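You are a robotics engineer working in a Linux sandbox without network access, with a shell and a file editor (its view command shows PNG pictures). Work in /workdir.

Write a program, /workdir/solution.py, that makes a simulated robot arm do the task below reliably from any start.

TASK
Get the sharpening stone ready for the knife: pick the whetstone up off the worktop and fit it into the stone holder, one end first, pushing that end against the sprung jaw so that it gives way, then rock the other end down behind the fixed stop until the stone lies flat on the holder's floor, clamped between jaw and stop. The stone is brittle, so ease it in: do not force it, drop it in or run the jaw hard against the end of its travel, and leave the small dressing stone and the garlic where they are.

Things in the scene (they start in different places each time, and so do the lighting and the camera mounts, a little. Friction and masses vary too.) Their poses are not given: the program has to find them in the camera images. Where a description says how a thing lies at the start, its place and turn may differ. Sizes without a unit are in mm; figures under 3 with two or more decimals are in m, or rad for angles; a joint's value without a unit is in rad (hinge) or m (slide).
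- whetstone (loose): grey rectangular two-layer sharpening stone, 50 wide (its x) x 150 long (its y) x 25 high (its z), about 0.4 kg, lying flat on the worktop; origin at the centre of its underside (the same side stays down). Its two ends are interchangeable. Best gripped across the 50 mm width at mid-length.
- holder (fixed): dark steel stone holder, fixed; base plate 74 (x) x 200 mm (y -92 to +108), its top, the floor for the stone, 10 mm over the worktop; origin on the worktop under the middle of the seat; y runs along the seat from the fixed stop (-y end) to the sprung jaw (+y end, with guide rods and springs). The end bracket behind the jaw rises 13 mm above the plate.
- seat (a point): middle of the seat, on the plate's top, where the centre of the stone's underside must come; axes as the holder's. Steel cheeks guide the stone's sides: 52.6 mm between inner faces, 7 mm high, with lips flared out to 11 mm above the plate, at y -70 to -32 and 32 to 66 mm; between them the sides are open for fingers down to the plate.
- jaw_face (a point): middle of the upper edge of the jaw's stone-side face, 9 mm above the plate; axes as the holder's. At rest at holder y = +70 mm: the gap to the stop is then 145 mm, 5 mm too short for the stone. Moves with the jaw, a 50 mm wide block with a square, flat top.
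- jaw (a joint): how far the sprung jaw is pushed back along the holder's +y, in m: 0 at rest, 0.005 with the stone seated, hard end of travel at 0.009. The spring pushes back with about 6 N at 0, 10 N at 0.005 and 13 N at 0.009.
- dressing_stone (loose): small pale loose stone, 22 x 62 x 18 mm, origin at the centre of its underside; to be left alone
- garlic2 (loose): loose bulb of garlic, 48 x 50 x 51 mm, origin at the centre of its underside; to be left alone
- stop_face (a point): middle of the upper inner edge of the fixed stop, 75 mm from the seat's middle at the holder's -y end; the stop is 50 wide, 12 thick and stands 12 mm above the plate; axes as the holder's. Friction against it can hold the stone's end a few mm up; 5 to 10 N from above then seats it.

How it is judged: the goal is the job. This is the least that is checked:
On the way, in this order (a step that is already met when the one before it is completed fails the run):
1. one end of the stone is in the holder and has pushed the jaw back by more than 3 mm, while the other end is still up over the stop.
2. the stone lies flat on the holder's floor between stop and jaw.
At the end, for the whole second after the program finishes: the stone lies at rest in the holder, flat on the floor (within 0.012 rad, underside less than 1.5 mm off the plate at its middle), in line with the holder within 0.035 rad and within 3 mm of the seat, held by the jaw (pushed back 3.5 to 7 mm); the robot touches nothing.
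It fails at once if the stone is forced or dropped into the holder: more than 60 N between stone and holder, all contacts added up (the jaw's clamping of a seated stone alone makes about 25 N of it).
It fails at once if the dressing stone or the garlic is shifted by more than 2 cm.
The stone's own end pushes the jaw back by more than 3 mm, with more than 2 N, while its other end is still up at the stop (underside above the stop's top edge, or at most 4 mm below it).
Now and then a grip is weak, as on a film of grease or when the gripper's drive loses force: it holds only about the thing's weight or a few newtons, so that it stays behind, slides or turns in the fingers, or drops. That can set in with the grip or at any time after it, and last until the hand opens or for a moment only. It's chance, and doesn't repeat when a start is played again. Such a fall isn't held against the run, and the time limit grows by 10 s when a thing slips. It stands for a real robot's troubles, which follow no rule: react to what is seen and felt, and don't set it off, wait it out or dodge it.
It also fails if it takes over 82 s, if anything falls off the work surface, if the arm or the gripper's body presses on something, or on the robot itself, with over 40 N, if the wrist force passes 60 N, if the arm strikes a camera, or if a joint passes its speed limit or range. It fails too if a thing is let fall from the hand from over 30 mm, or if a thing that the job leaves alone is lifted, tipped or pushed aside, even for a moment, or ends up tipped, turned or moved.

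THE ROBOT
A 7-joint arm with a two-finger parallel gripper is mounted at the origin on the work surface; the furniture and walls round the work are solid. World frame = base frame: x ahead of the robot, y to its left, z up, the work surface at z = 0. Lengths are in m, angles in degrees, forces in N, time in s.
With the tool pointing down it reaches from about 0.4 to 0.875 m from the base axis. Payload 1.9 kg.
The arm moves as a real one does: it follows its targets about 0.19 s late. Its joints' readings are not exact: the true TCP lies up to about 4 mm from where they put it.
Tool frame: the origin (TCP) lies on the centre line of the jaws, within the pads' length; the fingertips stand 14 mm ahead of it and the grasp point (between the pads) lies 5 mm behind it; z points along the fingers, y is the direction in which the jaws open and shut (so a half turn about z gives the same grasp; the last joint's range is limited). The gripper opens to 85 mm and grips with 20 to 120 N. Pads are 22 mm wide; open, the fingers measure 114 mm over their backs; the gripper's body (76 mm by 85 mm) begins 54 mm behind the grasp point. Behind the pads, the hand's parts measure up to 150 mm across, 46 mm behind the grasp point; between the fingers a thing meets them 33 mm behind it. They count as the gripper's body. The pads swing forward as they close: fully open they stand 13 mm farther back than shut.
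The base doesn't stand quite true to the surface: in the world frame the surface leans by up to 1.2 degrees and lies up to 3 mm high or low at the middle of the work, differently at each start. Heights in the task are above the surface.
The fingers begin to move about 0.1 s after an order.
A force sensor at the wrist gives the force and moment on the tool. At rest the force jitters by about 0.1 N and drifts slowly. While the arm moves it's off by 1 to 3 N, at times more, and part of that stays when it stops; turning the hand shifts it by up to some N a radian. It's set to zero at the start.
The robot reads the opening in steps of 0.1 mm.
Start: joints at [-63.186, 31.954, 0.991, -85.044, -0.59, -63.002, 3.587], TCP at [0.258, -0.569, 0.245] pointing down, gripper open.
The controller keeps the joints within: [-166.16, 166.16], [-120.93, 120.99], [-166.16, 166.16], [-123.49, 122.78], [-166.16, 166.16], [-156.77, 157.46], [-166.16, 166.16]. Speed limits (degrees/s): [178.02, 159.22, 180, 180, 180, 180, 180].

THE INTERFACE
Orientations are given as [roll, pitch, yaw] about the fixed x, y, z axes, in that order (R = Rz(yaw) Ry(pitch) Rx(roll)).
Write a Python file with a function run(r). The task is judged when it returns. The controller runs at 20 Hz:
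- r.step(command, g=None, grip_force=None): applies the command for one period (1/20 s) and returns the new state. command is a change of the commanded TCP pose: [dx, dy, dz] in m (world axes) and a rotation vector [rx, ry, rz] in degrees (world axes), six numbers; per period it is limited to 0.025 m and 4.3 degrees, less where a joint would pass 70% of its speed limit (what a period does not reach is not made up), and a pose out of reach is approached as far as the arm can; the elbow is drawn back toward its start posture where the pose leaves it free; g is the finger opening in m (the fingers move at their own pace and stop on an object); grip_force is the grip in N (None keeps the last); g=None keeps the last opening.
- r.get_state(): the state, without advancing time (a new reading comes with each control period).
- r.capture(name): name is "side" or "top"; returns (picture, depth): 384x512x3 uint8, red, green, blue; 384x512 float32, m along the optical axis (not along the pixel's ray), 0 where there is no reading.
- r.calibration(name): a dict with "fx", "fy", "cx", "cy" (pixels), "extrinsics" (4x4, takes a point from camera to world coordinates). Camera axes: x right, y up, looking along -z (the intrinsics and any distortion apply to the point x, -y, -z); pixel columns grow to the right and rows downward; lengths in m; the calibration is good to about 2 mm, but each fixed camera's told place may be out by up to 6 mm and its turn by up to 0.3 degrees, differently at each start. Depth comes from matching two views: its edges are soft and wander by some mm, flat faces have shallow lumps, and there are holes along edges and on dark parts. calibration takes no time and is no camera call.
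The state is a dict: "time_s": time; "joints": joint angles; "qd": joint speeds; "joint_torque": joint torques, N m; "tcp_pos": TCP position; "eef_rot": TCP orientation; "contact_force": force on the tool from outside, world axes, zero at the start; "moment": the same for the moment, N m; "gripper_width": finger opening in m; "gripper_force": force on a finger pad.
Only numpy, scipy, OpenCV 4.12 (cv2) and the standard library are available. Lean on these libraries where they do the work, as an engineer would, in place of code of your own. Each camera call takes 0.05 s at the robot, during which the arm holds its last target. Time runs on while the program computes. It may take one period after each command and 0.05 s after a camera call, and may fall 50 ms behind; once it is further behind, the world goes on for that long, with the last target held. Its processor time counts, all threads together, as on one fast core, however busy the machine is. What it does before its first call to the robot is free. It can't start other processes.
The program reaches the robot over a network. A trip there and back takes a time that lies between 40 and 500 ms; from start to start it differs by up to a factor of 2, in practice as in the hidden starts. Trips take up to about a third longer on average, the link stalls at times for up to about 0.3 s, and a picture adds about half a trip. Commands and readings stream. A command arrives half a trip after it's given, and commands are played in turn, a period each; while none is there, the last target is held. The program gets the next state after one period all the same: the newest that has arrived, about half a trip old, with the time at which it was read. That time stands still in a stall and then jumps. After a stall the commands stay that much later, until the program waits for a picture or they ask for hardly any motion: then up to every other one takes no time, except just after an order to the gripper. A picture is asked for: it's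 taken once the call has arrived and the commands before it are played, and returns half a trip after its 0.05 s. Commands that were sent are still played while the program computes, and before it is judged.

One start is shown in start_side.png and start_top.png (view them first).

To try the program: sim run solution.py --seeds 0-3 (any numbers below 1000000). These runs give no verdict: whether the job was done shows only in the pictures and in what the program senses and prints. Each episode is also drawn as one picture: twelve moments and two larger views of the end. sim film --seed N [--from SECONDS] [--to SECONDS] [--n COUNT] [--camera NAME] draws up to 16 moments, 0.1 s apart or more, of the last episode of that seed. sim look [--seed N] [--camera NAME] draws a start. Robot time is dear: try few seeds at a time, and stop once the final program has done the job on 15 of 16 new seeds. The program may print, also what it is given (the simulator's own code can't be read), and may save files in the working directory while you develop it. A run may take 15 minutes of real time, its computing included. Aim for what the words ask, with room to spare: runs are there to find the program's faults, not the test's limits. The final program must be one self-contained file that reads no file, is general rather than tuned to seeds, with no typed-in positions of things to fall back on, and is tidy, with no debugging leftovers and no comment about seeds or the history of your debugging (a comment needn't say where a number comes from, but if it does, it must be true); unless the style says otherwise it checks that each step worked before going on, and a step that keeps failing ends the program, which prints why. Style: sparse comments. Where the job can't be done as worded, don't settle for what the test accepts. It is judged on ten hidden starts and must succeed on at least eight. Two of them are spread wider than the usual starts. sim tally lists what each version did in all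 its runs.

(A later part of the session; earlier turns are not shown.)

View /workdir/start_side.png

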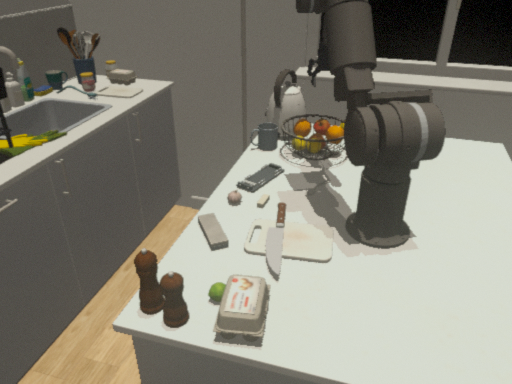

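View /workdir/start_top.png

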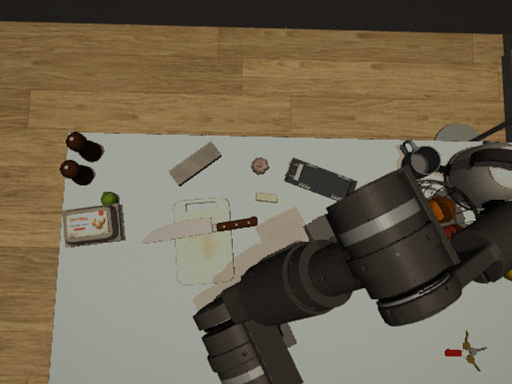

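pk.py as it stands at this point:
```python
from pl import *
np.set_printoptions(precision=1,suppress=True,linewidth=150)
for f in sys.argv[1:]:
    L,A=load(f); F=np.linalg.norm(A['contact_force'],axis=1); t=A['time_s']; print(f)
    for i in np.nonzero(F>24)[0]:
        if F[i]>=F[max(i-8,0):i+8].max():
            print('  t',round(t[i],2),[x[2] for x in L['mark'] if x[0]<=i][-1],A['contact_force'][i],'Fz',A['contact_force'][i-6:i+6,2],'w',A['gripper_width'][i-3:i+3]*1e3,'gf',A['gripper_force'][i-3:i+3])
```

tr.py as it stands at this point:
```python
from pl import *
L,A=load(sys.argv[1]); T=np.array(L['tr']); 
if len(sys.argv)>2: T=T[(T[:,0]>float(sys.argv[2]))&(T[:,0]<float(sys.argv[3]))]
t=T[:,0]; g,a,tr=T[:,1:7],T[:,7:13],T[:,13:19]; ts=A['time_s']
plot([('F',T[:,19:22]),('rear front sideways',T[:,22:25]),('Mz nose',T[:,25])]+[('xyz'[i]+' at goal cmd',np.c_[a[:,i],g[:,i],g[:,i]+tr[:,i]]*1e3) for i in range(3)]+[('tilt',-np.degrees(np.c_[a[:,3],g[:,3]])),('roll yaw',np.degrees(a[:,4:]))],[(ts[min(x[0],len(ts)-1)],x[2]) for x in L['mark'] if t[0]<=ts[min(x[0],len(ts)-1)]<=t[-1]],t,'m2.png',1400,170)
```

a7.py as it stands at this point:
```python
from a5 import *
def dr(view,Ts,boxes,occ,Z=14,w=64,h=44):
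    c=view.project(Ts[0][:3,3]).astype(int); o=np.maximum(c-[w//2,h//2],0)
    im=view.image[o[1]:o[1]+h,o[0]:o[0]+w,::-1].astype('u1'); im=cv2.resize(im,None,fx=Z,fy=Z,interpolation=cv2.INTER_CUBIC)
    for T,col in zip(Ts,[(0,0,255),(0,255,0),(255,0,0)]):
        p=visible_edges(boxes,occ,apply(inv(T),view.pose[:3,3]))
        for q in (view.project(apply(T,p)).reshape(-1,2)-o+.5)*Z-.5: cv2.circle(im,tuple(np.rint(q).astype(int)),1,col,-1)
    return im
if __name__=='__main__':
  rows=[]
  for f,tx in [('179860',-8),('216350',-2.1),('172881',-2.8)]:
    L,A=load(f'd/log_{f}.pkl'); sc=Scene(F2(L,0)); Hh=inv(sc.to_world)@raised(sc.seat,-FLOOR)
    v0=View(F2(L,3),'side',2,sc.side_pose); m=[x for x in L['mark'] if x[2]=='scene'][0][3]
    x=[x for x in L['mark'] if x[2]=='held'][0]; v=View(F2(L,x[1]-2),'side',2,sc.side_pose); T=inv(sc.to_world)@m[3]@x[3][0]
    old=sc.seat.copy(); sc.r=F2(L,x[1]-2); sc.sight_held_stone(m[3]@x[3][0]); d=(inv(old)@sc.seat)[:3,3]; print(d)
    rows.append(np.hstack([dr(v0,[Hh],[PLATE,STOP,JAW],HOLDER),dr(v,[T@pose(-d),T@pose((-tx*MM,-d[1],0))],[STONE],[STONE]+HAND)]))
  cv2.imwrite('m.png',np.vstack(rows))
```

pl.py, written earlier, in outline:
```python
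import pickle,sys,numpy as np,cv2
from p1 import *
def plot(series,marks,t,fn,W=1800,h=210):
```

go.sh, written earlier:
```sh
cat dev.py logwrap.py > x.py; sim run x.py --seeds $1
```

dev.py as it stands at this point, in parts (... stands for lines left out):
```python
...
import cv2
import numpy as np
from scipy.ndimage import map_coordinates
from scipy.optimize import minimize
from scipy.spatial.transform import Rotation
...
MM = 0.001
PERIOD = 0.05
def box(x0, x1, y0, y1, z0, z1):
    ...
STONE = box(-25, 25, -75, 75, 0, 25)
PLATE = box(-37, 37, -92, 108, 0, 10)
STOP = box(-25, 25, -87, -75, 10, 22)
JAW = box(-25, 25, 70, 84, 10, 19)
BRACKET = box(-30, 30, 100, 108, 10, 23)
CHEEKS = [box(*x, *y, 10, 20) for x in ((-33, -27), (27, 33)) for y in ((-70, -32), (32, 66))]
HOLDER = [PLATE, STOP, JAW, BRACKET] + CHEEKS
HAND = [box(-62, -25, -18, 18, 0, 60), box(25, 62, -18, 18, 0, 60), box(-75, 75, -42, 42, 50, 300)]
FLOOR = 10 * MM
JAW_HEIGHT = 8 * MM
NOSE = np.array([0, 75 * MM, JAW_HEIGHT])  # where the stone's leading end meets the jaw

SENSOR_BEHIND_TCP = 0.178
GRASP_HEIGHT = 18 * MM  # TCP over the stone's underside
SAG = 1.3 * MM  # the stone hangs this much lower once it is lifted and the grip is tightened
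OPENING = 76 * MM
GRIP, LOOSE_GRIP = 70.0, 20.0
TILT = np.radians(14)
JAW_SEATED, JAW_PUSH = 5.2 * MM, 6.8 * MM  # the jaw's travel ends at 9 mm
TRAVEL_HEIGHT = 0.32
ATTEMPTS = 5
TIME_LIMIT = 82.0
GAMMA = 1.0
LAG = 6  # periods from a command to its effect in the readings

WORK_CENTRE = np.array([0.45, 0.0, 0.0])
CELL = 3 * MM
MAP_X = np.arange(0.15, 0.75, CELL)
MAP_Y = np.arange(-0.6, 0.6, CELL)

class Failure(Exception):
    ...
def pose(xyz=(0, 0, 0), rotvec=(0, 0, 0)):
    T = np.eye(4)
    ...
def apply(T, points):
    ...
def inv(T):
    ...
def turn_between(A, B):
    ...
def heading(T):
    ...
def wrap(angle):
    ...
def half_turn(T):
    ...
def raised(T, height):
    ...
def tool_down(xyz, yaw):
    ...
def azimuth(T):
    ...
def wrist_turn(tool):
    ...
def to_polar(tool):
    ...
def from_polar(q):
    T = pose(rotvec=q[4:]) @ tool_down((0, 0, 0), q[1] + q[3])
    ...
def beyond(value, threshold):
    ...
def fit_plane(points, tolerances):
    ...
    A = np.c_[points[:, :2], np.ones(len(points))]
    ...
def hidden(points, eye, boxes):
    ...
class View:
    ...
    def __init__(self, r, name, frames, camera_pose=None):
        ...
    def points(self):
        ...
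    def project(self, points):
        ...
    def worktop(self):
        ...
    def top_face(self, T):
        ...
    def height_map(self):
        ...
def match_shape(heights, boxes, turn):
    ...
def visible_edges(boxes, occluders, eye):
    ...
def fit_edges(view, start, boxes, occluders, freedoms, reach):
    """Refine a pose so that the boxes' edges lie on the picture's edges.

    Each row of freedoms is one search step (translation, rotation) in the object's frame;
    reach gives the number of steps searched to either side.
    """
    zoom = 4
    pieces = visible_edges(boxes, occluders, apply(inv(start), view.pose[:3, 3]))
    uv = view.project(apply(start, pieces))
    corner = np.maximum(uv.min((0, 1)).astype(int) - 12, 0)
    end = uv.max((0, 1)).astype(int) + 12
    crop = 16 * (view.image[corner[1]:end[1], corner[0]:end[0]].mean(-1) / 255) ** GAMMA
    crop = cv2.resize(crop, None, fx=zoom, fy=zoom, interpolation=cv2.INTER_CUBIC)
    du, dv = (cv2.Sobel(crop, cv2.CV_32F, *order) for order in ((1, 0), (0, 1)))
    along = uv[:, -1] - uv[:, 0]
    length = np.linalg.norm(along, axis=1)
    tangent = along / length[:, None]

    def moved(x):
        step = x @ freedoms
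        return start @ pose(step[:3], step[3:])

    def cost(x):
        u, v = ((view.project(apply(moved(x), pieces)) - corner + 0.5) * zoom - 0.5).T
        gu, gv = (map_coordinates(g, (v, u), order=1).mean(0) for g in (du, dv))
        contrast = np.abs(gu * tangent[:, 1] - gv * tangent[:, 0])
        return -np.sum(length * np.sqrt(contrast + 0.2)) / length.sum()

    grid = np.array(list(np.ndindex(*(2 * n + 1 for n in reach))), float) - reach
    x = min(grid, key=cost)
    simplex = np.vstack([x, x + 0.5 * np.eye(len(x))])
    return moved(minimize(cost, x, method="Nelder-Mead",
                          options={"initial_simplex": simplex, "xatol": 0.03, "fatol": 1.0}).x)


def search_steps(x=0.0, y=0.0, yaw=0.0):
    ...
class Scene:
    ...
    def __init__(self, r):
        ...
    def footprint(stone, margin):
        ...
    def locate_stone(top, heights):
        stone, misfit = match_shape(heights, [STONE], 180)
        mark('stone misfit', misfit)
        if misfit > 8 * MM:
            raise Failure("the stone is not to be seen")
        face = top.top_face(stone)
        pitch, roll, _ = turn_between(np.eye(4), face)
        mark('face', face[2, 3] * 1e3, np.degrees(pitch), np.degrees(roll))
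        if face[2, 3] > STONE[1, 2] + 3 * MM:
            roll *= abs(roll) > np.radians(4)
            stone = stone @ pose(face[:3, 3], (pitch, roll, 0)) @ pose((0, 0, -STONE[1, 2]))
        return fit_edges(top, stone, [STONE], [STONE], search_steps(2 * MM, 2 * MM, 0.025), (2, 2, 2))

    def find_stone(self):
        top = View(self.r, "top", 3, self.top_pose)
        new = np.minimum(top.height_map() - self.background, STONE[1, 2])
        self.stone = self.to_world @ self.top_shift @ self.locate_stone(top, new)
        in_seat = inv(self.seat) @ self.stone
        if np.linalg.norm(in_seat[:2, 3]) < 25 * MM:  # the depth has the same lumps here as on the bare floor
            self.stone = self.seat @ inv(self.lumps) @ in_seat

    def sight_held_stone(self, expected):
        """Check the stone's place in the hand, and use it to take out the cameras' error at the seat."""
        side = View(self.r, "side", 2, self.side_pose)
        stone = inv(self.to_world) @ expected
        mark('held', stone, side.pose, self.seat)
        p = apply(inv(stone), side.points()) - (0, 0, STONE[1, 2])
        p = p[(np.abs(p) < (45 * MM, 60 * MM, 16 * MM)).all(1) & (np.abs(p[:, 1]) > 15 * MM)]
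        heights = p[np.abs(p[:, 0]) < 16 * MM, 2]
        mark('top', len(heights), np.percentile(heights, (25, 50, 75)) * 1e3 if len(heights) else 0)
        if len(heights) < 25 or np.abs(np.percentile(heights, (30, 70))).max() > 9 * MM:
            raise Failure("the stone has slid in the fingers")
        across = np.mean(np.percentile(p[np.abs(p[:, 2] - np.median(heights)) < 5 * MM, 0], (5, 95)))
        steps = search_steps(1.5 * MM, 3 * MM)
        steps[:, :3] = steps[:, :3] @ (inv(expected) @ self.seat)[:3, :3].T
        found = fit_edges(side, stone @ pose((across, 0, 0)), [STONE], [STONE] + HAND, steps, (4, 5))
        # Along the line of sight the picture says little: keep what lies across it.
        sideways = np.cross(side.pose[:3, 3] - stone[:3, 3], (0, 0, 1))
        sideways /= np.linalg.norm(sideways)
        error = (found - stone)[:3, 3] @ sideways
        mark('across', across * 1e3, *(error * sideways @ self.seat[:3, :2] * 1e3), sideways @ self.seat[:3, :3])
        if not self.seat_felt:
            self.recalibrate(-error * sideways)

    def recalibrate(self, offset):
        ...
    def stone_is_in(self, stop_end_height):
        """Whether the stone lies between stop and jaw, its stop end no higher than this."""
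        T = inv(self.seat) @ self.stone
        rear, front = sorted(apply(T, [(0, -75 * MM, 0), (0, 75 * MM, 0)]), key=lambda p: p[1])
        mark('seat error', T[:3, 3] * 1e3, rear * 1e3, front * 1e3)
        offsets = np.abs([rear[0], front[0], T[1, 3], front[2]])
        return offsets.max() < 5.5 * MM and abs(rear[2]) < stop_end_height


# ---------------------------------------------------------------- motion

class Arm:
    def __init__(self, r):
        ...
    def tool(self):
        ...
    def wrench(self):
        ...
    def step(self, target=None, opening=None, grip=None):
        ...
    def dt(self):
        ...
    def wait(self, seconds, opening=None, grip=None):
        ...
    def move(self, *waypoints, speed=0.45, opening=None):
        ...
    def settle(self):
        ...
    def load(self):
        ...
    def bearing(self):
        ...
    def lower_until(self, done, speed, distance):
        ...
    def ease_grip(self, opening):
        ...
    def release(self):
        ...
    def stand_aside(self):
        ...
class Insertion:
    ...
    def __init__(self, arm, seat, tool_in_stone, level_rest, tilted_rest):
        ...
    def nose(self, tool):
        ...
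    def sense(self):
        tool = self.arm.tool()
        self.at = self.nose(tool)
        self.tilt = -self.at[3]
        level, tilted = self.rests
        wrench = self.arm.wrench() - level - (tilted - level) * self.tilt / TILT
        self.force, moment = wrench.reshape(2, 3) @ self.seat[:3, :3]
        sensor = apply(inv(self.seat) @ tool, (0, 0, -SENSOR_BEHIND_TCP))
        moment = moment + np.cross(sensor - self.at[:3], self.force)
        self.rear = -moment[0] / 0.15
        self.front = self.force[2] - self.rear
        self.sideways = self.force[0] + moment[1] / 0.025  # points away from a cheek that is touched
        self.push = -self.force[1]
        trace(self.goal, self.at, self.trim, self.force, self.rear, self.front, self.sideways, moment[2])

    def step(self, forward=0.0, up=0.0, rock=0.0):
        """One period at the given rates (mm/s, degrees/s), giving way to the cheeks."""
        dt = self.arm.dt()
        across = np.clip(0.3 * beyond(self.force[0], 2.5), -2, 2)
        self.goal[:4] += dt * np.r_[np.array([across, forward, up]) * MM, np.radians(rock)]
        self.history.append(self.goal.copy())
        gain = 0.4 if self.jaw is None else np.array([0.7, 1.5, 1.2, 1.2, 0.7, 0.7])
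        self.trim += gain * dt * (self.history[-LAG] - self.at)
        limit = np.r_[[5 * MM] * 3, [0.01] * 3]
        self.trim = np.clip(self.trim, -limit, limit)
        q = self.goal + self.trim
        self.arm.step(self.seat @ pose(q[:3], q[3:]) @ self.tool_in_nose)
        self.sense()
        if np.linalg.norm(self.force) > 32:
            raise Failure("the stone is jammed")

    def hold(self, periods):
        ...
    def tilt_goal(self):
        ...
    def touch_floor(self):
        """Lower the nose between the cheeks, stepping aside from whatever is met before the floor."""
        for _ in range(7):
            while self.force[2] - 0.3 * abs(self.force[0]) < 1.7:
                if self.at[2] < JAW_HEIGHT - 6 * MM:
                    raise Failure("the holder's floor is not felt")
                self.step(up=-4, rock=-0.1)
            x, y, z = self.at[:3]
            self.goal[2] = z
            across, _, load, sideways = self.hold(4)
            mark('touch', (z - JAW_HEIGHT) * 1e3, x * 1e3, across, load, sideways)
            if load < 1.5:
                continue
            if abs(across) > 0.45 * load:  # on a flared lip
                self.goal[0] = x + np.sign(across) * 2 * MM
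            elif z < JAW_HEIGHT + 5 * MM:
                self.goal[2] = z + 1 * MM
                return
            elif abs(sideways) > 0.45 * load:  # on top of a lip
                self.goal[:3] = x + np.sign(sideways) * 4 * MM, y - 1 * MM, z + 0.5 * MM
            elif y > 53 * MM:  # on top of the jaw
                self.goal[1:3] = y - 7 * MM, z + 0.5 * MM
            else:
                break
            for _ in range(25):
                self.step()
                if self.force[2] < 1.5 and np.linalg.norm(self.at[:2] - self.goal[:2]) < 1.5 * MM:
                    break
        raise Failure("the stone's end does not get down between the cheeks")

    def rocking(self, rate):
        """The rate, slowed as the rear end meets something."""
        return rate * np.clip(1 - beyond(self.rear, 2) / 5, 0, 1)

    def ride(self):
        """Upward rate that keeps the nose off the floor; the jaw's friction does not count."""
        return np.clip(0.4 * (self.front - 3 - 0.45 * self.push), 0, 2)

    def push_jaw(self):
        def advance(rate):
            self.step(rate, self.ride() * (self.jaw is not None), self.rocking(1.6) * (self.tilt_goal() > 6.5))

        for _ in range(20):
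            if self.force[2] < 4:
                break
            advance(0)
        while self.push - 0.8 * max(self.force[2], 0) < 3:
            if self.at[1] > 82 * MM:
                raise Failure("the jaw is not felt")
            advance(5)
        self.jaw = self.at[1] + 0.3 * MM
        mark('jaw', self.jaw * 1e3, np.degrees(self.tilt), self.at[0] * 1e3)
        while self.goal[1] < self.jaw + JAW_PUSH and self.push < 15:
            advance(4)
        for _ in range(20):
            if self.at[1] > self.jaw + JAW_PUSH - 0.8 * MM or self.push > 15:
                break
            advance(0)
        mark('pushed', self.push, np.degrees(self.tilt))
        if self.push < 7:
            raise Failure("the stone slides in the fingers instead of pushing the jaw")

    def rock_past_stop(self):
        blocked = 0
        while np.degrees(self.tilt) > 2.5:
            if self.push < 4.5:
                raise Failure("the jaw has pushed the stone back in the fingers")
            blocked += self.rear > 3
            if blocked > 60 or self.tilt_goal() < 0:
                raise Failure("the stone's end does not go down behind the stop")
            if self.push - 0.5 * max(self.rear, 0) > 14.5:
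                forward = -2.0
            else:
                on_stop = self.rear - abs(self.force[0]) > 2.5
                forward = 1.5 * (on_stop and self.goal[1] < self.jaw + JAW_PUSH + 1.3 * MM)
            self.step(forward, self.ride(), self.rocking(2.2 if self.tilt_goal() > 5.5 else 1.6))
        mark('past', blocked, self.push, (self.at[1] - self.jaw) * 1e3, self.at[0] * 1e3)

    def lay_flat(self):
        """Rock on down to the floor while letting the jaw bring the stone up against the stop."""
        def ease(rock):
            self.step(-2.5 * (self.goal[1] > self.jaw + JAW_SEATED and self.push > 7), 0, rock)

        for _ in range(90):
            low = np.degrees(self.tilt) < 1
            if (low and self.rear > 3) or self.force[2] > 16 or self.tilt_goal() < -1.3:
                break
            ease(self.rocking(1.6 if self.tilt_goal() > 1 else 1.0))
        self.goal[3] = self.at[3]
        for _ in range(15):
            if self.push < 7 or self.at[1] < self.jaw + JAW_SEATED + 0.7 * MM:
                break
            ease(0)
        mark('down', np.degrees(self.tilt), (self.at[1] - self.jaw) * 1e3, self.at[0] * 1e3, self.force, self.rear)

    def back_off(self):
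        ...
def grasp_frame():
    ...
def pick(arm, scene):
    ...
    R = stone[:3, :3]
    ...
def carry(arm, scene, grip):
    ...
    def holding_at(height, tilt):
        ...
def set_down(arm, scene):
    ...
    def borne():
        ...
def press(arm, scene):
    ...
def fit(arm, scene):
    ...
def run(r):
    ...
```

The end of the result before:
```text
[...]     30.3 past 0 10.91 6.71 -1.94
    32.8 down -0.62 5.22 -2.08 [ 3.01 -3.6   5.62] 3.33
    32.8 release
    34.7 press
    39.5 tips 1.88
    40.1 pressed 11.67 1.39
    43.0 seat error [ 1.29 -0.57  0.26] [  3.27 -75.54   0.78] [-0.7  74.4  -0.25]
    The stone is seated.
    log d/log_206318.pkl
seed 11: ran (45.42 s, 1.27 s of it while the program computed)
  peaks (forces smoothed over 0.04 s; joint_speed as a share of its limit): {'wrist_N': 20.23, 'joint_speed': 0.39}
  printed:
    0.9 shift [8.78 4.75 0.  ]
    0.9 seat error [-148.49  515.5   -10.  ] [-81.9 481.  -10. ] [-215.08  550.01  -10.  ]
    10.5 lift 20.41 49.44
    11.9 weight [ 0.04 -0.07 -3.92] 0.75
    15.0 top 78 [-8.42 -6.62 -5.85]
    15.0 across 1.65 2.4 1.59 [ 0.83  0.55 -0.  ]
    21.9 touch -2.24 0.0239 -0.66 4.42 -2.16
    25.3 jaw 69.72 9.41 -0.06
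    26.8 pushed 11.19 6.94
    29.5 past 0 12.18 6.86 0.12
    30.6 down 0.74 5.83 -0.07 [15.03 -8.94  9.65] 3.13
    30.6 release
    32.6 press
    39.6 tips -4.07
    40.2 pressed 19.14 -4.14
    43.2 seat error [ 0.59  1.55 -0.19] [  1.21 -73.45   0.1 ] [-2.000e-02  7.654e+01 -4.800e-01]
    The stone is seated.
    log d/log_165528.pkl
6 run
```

```bash
cd /workdir; python3 pk.py d/log_202359.pkl d/log_183362.pkl d/log_190997.pkl; python3 tr.py d/log_183362.pkl 19 40; cp m2.png m.png;  python3 tr.py d/log_202359.pkl 19 50; cp m2.png m3.png; python3 tr.py d/log_165528.pkl 21 50
```

View /workdir/m.png

View /workdir/m3.png

View /workdir/m2.png

```text
d/log_202359.pkl
  t 26.79 pushed [ 18.5 -17.2   6.1] Fz [ 4.5  6.4  7.9 10.1  6.2  3.9  6.1  6.   5.   4.8  4.5  4.8] w [47.9 47.9 47.9 47.9 47.9 47.9] gf [80.5 80.  79.7 80.  80.  79.8]
  t 29.1 release [-3.3 -5.5 28.3] Fz [ 0.8  0.9  3.  10.1 17.7 21.6 28.3 24.  24.  24.7 17.9  8.6] w [47.9 47.9 47.9 47.9 47.9 47.9] gf [80.6 81.4 81.9 82.7 82.2 82.1]
d/log_183362.pkl
  t 31.01 pushed [-18.1 -19.4   3.6] Fz [2.3 1.6 1.8 3.2 3.6 3.7 3.6 3.2 3.9 4.1 3.8 3.7] w [48. 48. 48. 48. 48. 48.] gf [80.2 80.3 80.3 80.3 80.2 80.3]
d/log_190997.pkl
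  t 46.64 lift [-26.2  -2.1  33.6] Fz [10.4 19.8 23.5 25.9 29.1 32.  33.6 32.3 28.6 27.  20.1 -0.5] w [49.7 49.7 49.7 49.7 49.7 49.7] gf [18.6 19.  19.5 19.6 19.5 19.1]
```

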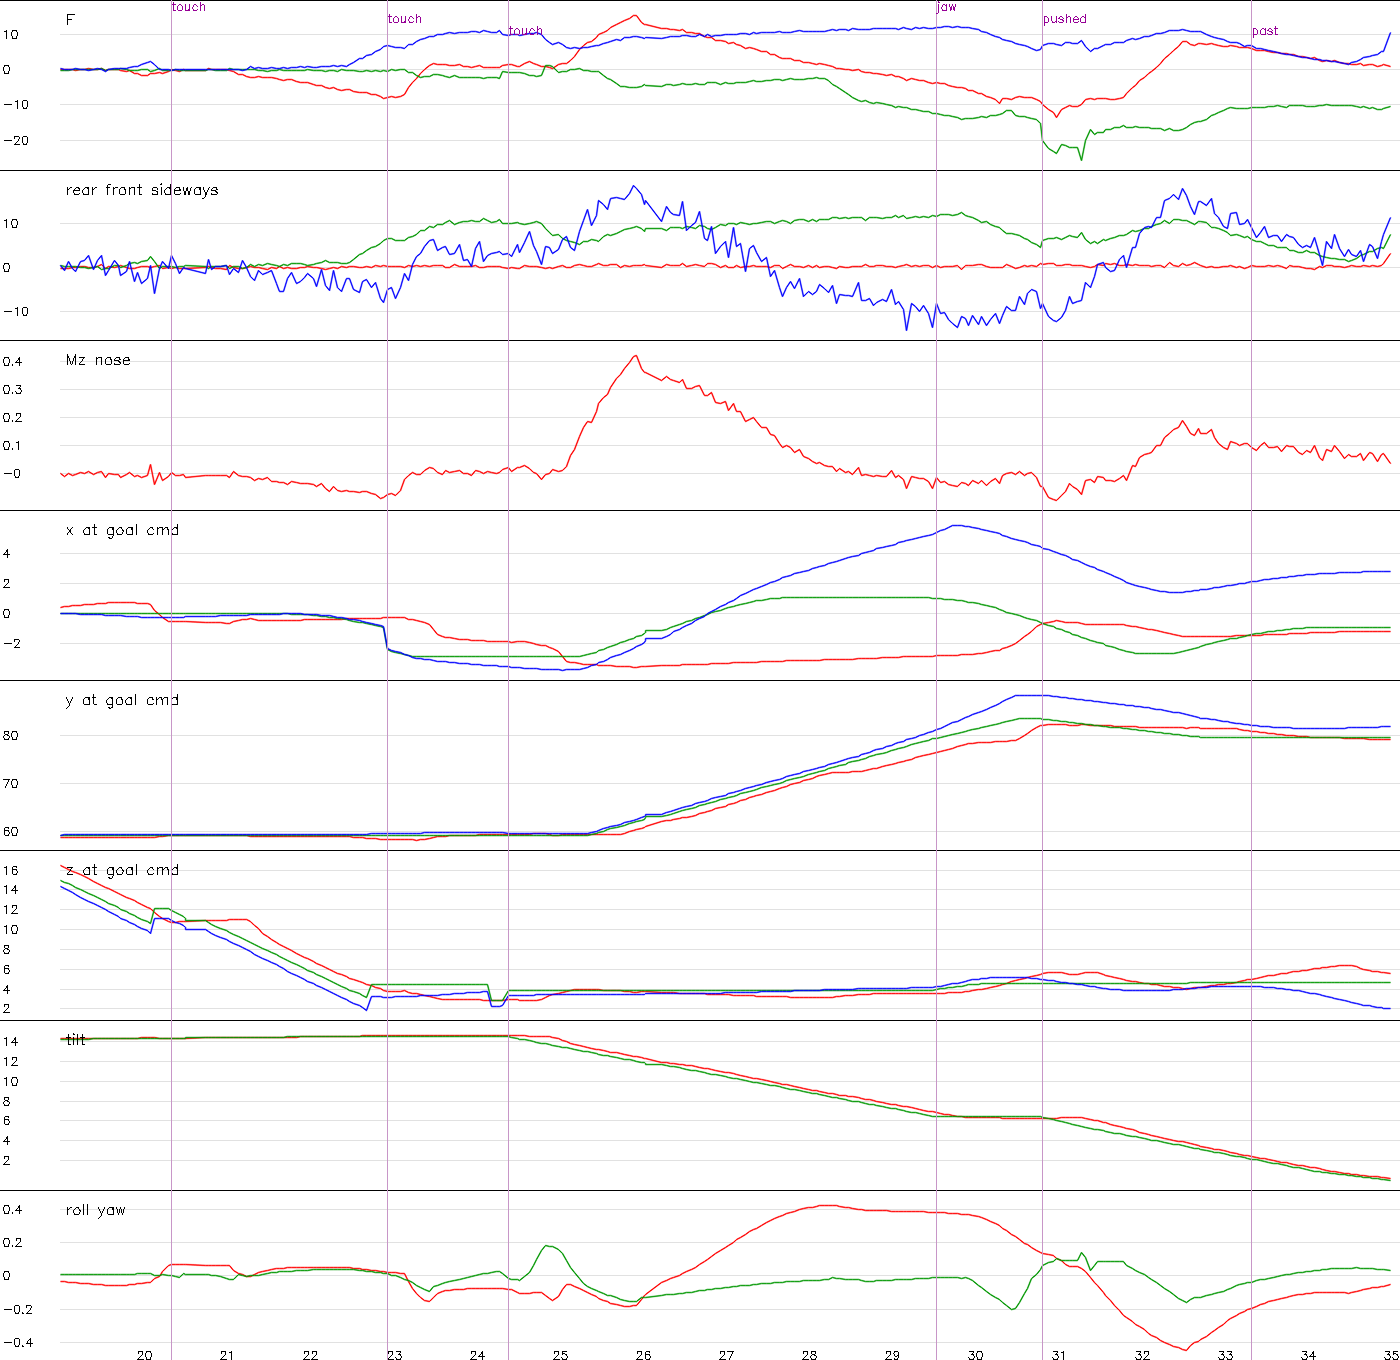

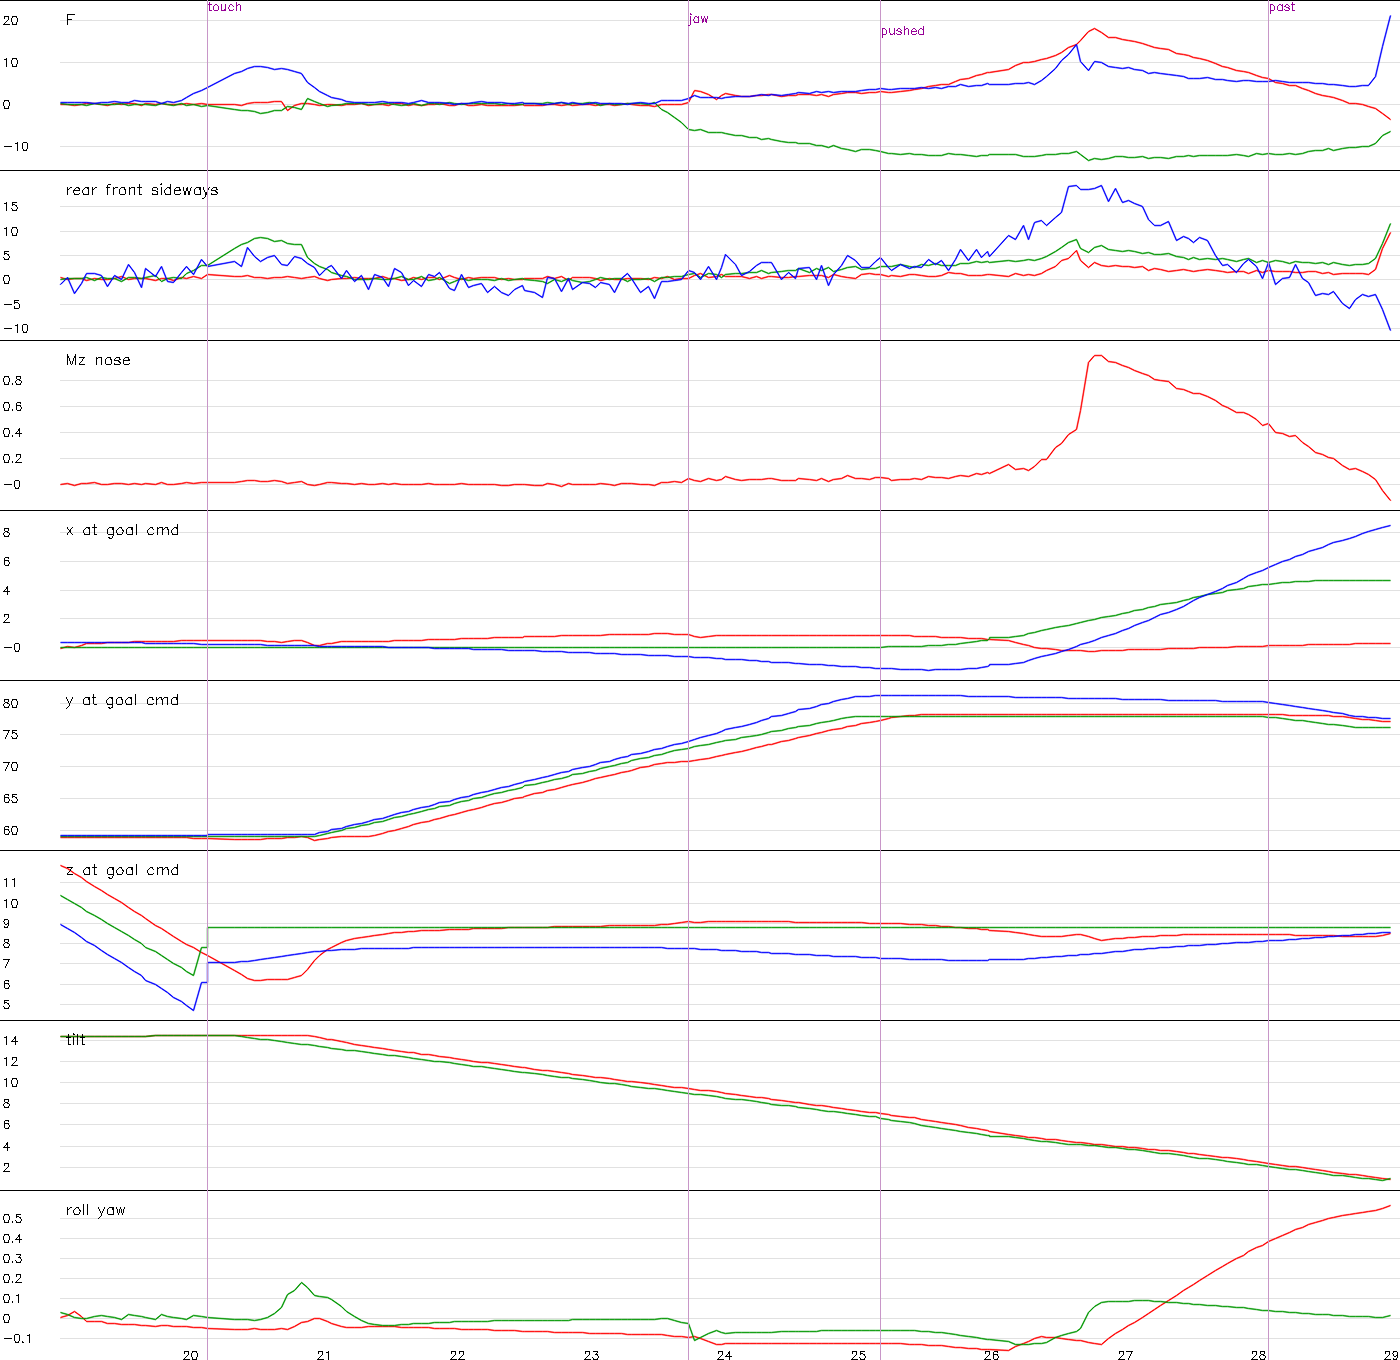

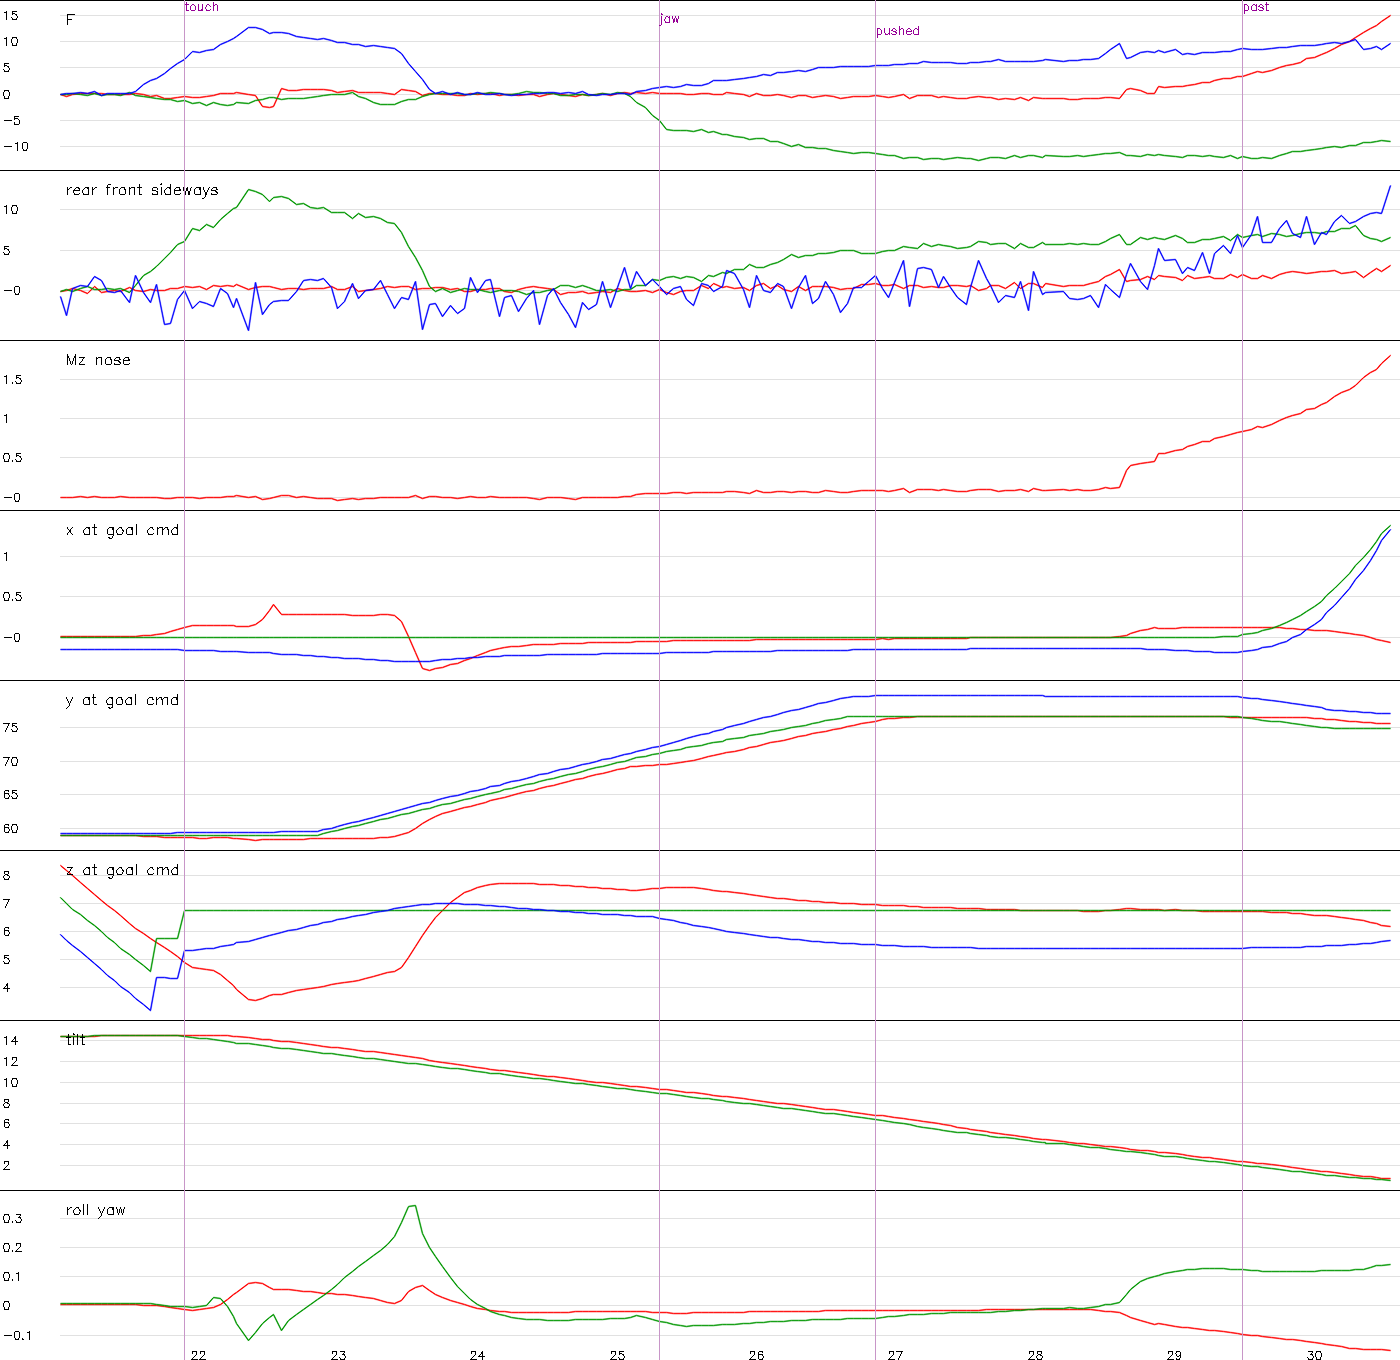

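```bash
cd /workdir; cat > a9.py <<'E'
from a7 import *
rows=[]
for f in sys.argv[1:]:
    L,A=load(f'd/log_{f}.pkl'); sc=Scene(F2(L,0)); i=[k for k in range(5,len(L['cap'])) if L['cap'][k][0]=='top'][0]
    top=View(F2(L,i),'top',3,sc.top_pose); new=np.minimum(top.height_map()-sc.background,.025)
    s0,_=match_shape(new,[STONE],180); s1=sc.locate_stone(top,new); seat=inv(sc.top_shift)@inv(sc.to_world)@sc.seat
    print(S(inv(seat)@s0),S(inv(seat)@s1))
    rows.append(dr(top,[s1,seat],[STONE],[STONE],10,90,50))
cv2.imwrite('m.png',np.vstack([np.hstack(rows[i:i+2]) for i in range(0,len(rows),2)]))
E
python3 a9.py 190997 206318 202359 165528
```

View /workdir/m.png

```text
[  1.   -3.1 -10. ] yaw -1.67 [6.4 0.  0.1] yaw -0.17
[  1.5  -3.9 -10. ] yaw 1.53 [ 1.3 -0.6 -0.7] yaw 1.52
[ -0.6  -3.3 -10. ] yaw -178.37 [ 0.2  1.4 -1. ] yaw 179.61
[ -0.9  -2.6 -10. ] yaw -179.97 [ 0.6  1.5 -0.9] yaw -179.53
```

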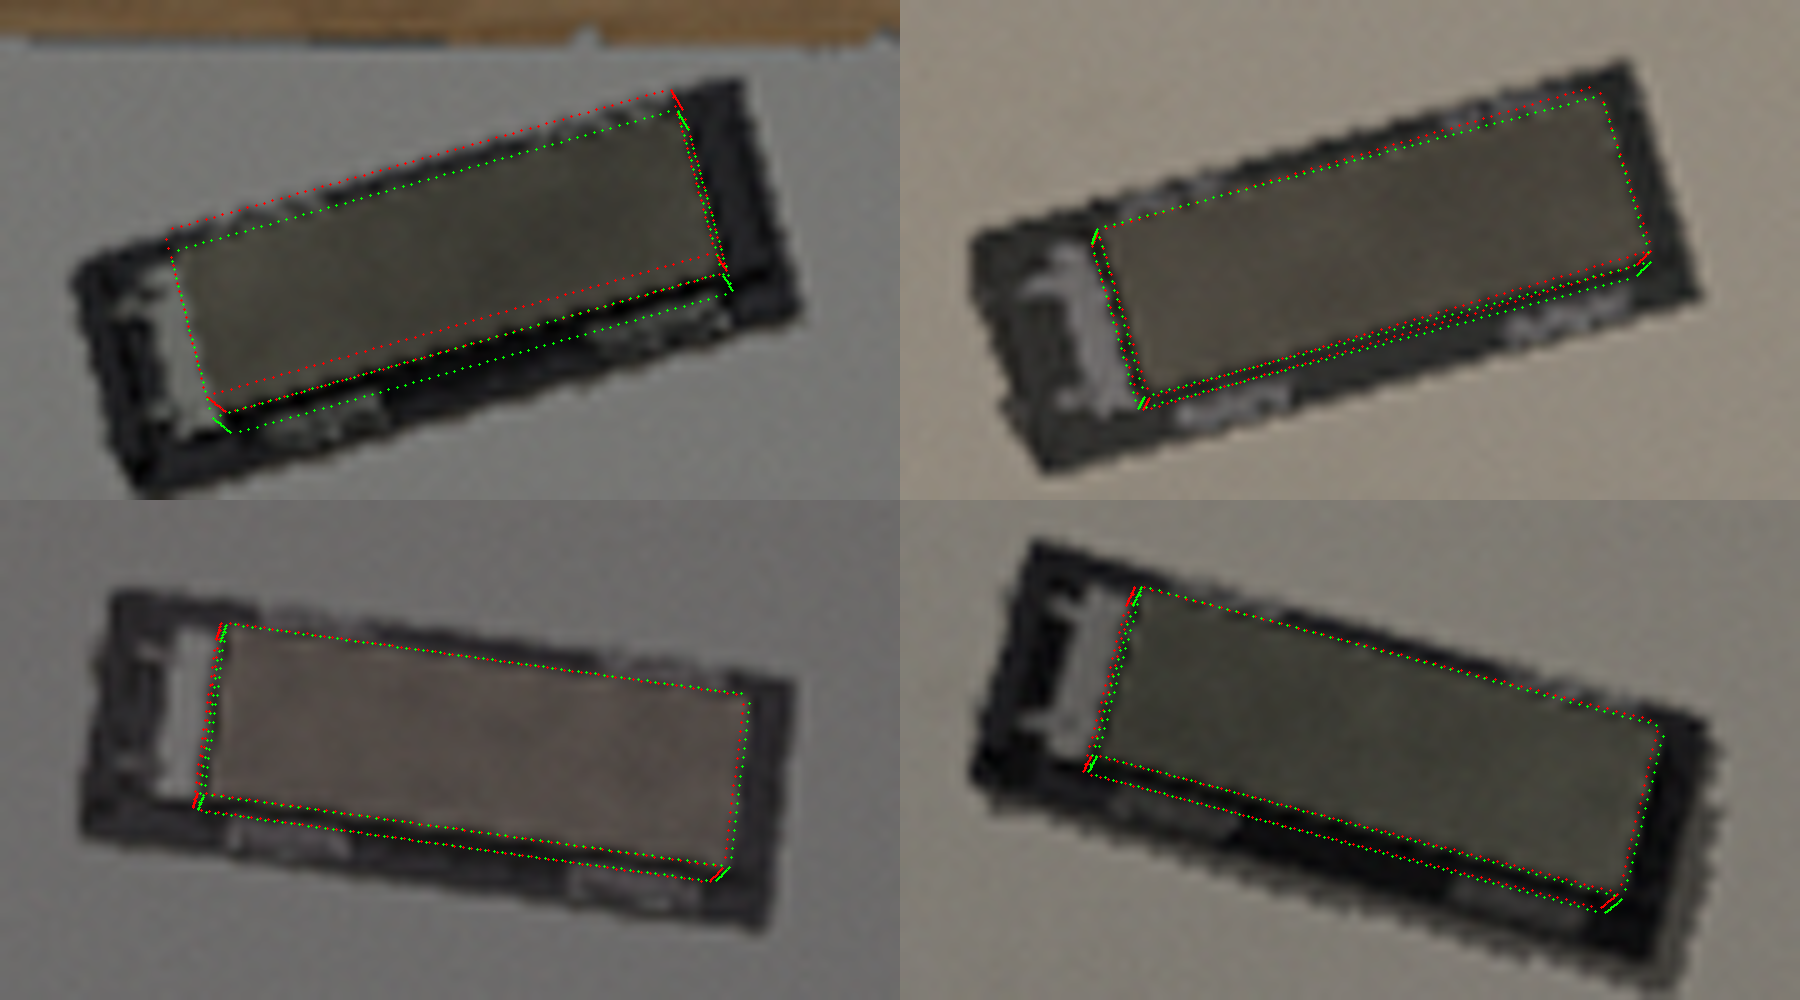

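```bash
cd /workdir; python3 - <<'E'
s=open('dev.py').read()
def between(a,b,new):
    global s
    i=s.index(a); j=s.index(b,i) if b else len(s); s=s[:i]+new+s[j:]
def rep(a,b):
    global s
    assert a in s,a
    s=s.replace(a,b)
rep("SAG = 1.3 * MM  # the stone hangs this much lower once it is lifted and the grip is tightened\n",""); rep(" + SAG\n","\n")
rep("np.radians(14)","np.radians(15.5)")
rep("roll *= abs(roll) > np.radians(4)","roll *= abs(roll) > np.radians(6)")
rep("GAMMA = 1.0\n",""); rep("crop = 16 * (view.image[corner[1]:end[1], corner[0]:end[0]].mean(-1) / 255) ** GAMMA","crop = view.image[corner[1]:end[1], corner[0]:end[0]].mean(-1)"); rep("contrast + 0.2)","contrast + 3)")
between("        in_seat = inv(self.seat)","    def sight_held_stone",'''        T = inv(self.seat) @ self.stone
        if np.linalg.norm(T[:2, 3]) > 40 * MM:
            return
        T = inv(self.lumps) @ (T if T[1, 1] > 0 else half_turn(T))  # as on the bare floor
        pitch, roll, yaw = turn_between(np.eye(4), T)
        if abs(T[0, 3]) < 9 * MM and T[2, 3] < 8.5 * MM and max(abs(roll), abs(yaw)) < np.radians(5):
            T = pose((0, *T[1:3, 3]), (pitch, 0, 0))  # between the cheeks, so in line with them
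        self.stone = self.seat @ T

''')
rep("(45 * MM, 60 * MM, 16 * MM)","(45 * MM, 60 * MM, 20 * MM)")
rep("np.abs(np.percentile(heights, (30, 70))).max() > 9 * MM","abs(np.median(heights)) > 12 * MM")
between('''    def step(self, forward''','''        q = self.goal + self.trim''','''    def step(self, forward=0.0, up=0.0, rock=0.0):
        """One period at the given rates (mm/s, degrees/s), giving way to the cheeks."""
        dt = self.arm.dt()
        self.goal[1:4] += dt * np.array([forward * MM, up * MM, np.radians(rock)])
        self.history.append(self.goal.copy())
        gain = 0.4 if self.jaw is None else np.array([0.5, 1.5, 1.2, 1.2, 0.7, 0.5])
        rate = gain * (self.history[-LAG] - self.at)
        rate[0] += np.clip(0.7 * beyond(self.force[0], 1.5), -6, 6) * MM
        rate[5] += np.radians(0.5 * beyond(self.twist, 0.3))
        limit = np.array([10 * MM, 5 * MM, 4 * MM, 0.01, 0.01, 0.02])
        self.trim = np.clip(self.trim + dt * rate, -limit, limit)
''')
rep("        self.push = -self.force[1]\n","        self.twist = moment[2] - NOSE[1] * self.force[0]\n        self.push = -self.force[1]\n")
rep("self.sideways, moment[2])","self.sideways, self.twist)")
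between("            x, y, z = self.at[:3]","            elif abs(sideways)",'''            x, y, z = self.at[:3]
            z += max(self.force[2] - 2, 0) / 6 * MM  # the hand yields about this much
            height = z - JAW_HEIGHT
            self.goal[2] = z
            across, _, load, sideways = self.hold(4)
            mark('touch', height * 1e3, x * 1e3, across, load, sideways)
            if load < 1.5:
                continue
            flare = abs(across) > 0.45 * load
            if height < (2 * MM if flare else 5.5 * MM):
                self.goal[2] = z + 1.5 * MM
                return
            if flare:
                self.goal[0] = x + np.sign(across) * 2 * MM
''')
rep("JAW_HEIGHT - 6 * MM","JAW_HEIGHT - 7 * MM")
between("    def push_jaw","    def rock_past_stop",'''    def push_jaw(self):
        def advance(rate, up=0.0):
            self.step(rate, up, self.rocking(1.5) * (self.tilt_goal() > 6.5))

        for i in range(40):
            if self.force[2] < 3.5:
                break
            advance(0, 1.0 * (i > 12))
        while self.jaw is None or (self.goal[1] < self.jaw + JAW_PUSH and self.push < 15):
            spring = self.push - 0.35 * (max(self.force[2], 0) + abs(self.force[0]))
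            if self.jaw is None and spring > 3:
                self.jaw = self.at[1] + 0.2 * MM
                mark('jaw', self.jaw * 1e3, np.degrees(self.tilt), self.at[0] * 1e3)
            if self.jaw is None and self.at[1] > 82 * MM:
                raise Failure("the jaw is not felt")
            advance(5 if self.jaw is None else 4, self.ride())
        for _ in range(20):
            if self.at[1] > self.jaw + JAW_PUSH - 0.8 * MM or self.push > 15:
                break
            advance(0, self.ride())
        mark('pushed', self.push, np.degrees(self.tilt))
        if self.push < 7.5:
            raise Failure("the stone slides in the fingers instead of pushing the jaw")

''')
rep("self.rocking(2.2 if self.tilt_goal() > 5.5 else 1.6)","self.rocking(np.interp(self.tilt_goal(), (5, 7), (1.5, 2.4)))")
between("        for _ in range(90):","        self.goal[3] = self.at[3]",'''        for _ in range(90):
            low = np.degrees(self.tilt) < 1.2
            if (low and self.rear - 0.3 * abs(self.force[0]) > 2.5) or self.force[2] > 14 or self.tilt_goal() < -1:
                break
            ease(self.rocking(np.interp(self.tilt_goal(), (1, 2.2), (0.8, 1.5))))
''')
open('dev.py','w').write(s)
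E
cat > sm.py <<'E'
from pl import *
import glob,os,time
np.set_printoptions(precision=1,suppress=True,linewidth=150)
for f in sorted(glob.glob('d/log*'),key=os.path.getmtime)[-int(sys.argv[1]):]:
    L,A=load(f); T=np.array(L['tr']); t=A['time_s']; F=A['contact_force']
    if not len(T): continue
    rel=[x[0] for x in L['mark'] if x[2]=='release'][-1]
    print(f,'|Fx| %.1f push %.1f Fz %.1f twist %.2f depth-max %.1f rel Fz %.1f'%(abs(T[:,19]).max(),-T[:,20].min(),T[:,21].max(),abs(T[:,25]).max(),T[T[:,0]>t[rel]-15,8].max()*1e3-([x[3][0] for x in L['mark'] if x[2]=='jaw']or[0])[-1],F[rel:rel+25,2].max()+4))
E
sh go.sh 6,8,9,11,12,13 | grep -v -e misfit -e ' face ' -e ' close$' -e ' carry$' -e ' insert$' -e drawn -e ' lift ' -e ' press$' -e 'release$' -e '^    0.9'; python3 sm.py 6
```

```text
seed 6: ran (46.88 s, 1.29 s of it while the program computed)
  peaks (forces smoothed over 0.04 s; joint_speed as a share of its limit): {'wrist_N': 17.38, 'joint_speed': 0.45}
  printed:
    11.4 weight [-0.07 -0.03 -3.55] 0.44
    14.0 top 97 [-3.01 -2.12 -1.  ]
    14.0 across -0.28 0.63 0.3 [0.9  0.43 0.01]
    20.6 touch -1.69 1.03 0.14 5.46 2.95
    24.2 jaw 71.16 11.01 0.78
    25.7 pushed 11.37 8.75
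    29.2 past 0 11.26 7.14 -0.32
    32.4 down -0.47 5.03 -0.26 [-1.56 -9.53  7.09] 4.28
    41.0 tips -3.34
    41.6 pressed 16.92 -3.41
    44.5 seat error [0.   1.44 0.04] [  0.   -73.56  -0.73] [-0.   76.44  0.81]
    The stone is seated.
    log d/log_202359.pkl
seed 8: ran (49.85 s, 1.24 s of it while the program computed)
  peaks (forces smoothed over 0.04 s; joint_speed as a share of its limit): {'wrist_N': 13.25, 'joint_speed': 0.4}
  printed:
    11.9 weight [ 0.   -0.05 -4.64] -3.21
    15.2 top 96 [-4.72 -2.77 -0.42]
    15.2 across -0.71 -1.63 -0.68 [0.92 0.38 0.01]
    21.9 touch -1.93 0.0254 -0.27 3.89 0.46
    25.8 jaw 74.24 10.5 0.31
    27.5 pushed 11.52 8.22
    30.8 past 0 12.09 6.83 0.36
    34.3 down -0.81 4.95 0.49 [ -1.04 -10.58   2.7 ] 1.87
    43.8 tips -5.72
    44.4 pressed 12.94 -5.95
    47.5 seat error [0.   0.41 0.38] [ -0.   -74.59  -0.21] [ 0.   75.4   0.96]
    The stone is seated.
    log d/log_183362.pkl
seed 9: ran (44.41 s, 1.27 s of it while the program computed)
  peaks (forces smoothed over 0.04 s; joint_speed as a share of its limit): {'wrist_N': 22.94, 'joint_speed': 0.32}
  printed:
    10.9 weight [ 0.23 -0.14 -4.22] 1.51
    13.5 top 224 [1.33 2.16 3.33]
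    13.5 across 8.25 8.63 1.75 [0.98 0.2  0.02]
    19.9 touch -1.32 0.23 -0.44 4.89 -0.36
    23.2 jaw 70.21 11.53 0.8
    24.6 pushed 11.42 9.36
    28.5 past 0 11.87 7.04 0.62
    31.2 down -0.2 5.1 0.59 [ 0.71 -9.27  7.69] 3.2
    38.3 tips -0.07
    39.5 pressed 22.65 -0.62
    42.2 seat error [ 0.   -0.    0.39] [  0.   -75.     0.12] [-0.   75.    0.67]
    The stone is seated.
    log d/log_190997.pkl
seed 11: ran (47.52 s, 1.24 s of it while the program computed)
  peaks (forces smoothed over 0.04 s; joint_speed as a share of its limit): {'wrist_N': 17.76, 'joint_speed': 0.41}
  printed:
    11.8 weight [ 0.22 -0.17 -3.9 ] 1.79
    15.1 top 91 [-9.2  -7.44 -6.26]
    15.1 across 2.71 2.6 1.72 [ 0.83  0.55 -0.  ]
    21.6 touch -0.66 0.0271 -0.37 4.8 0.27
    25.0 jaw 69.42 11.15 -0.07
    26.5 pushed 11.41 8.89
    30.2 past 0 12.11 7.01 -0.0342
    32.9 down -0.23 4.98 0.006 [  2.18 -10.19   7.52] 3.74
    41.6 tips -3.7
    42.2 pressed 12.3 -4.1
    45.2 seat error [ 0.    1.39 -0.07] [ -0.   -73.61   0.48] [ 0.   76.39 -0.63]
    The stone is seated.
    log d/log_165528.pkl
seed 12: ran (44.9 s, 1.2 s of it while the program computed)
  peaks (forces smoothed over 0.04 s; joint_speed as a share of its limit): {'wrist_N': 19.05, 'joint_speed': 0.31}
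  printed:
    10.6 weight [-0.05  0.06 -5.07] 4.86
    13.4 top 176 [0.57 1.32 2.46]
    13.4 across -3.12 -0.17 -0.15 [ 0.76  0.65 -0.01]
    19.8 touch -0.98 -0.14 -2.28 5.35 -3.99
    22.1 jaw 65.83 12.86 -0.4
    23.6 pushed 11.89 10.62
    27.9 past 0 13.29 6.93 -0.66
    30.9 down -0.16 4.91 -0.64 [ -2.91 -11.33   8.09] 3.44
    39.2 tips -2.46
    39.8 pressed 18.34 -2.68
    42.6 seat error [ 0.   -1.56 -0.07] [ -0.   -76.56   0.25] [ 0.   73.44 -0.4 ]
    The stone is seated.
    log d/log_161600.pkl
seed 13: ran (55.83 s, 1.57 s of it while the program computed)
  peaks (forces smoothed over 0.04 s; joint_speed as a share of its limit): {'wrist_N': 14.73, 'joint_speed': 0.33}
  printed:
    10.6 FAIL the stone has left the fingers
    Trying again: the stone has left the fingers.
    14.4 seat error [ 126.09 -369.49  -10.  ] [ 143.58 -442.42  -10.  ] [ 108.6  -296.56  -10.  ]
    22.4 weight [ 0.14  0.14 -3.21] -0.2
    25.1 top 218 [-1.7  -0.34  1.75]
    25.1 across -0.92 2.26 2.39 [0.69 0.73 0.01]
    31.3 touch -0.26 0.0146 -0.55 4.65 -2.62
    35.5 jaw 69.81 10.03 -0.17
    37.0 pushed 11.54 7.88
    40.2 past 0 12.33 6.76 -0.36
    43.5 down -0.62 5.15 -0.48 [ -1.99 -11.75   8.86] 3.1
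    50.0 tips 1.2
    50.7 pressed 10.97 0.86
    53.5 seat error [ 0.   -0.44  0.15] [  0.   -75.44  -0.32] [ 0.   74.56  0.62]
    The stone is seated.
    log d/log_214456.pkl
6 run
d/log_202359.pkl |Fx| 8.2 push 12.3 Fz 9.4 twist 0.57 depth-max 7.3 rel Fz 20.9
d/log_190997.pkl |Fx| 7.3 push 12.8 Fz 8.9 twist 0.42 depth-max 7.0 rel Fz 9.0
d/log_165528.pkl |Fx| 13.8 push 12.5 Fz 11.6 twist 0.51 depth-max 7.1 rel Fz 12.1
d/log_183362.pkl |Fx| 3.0 push 12.7 Fz 6.0 twist 0.19 depth-max 7.0 rel Fz 5.3
d/log_161600.pkl |Fx| 3.3 push 13.4 Fz 8.6 twist 0.41 depth-max 6.9 rel Fz 12.0
d/log_214456.pkl |Fx| 3.4 push 12.9 Fz 17.3 twist 0.41 depth-max 7.3 rel Fz 12.7
```

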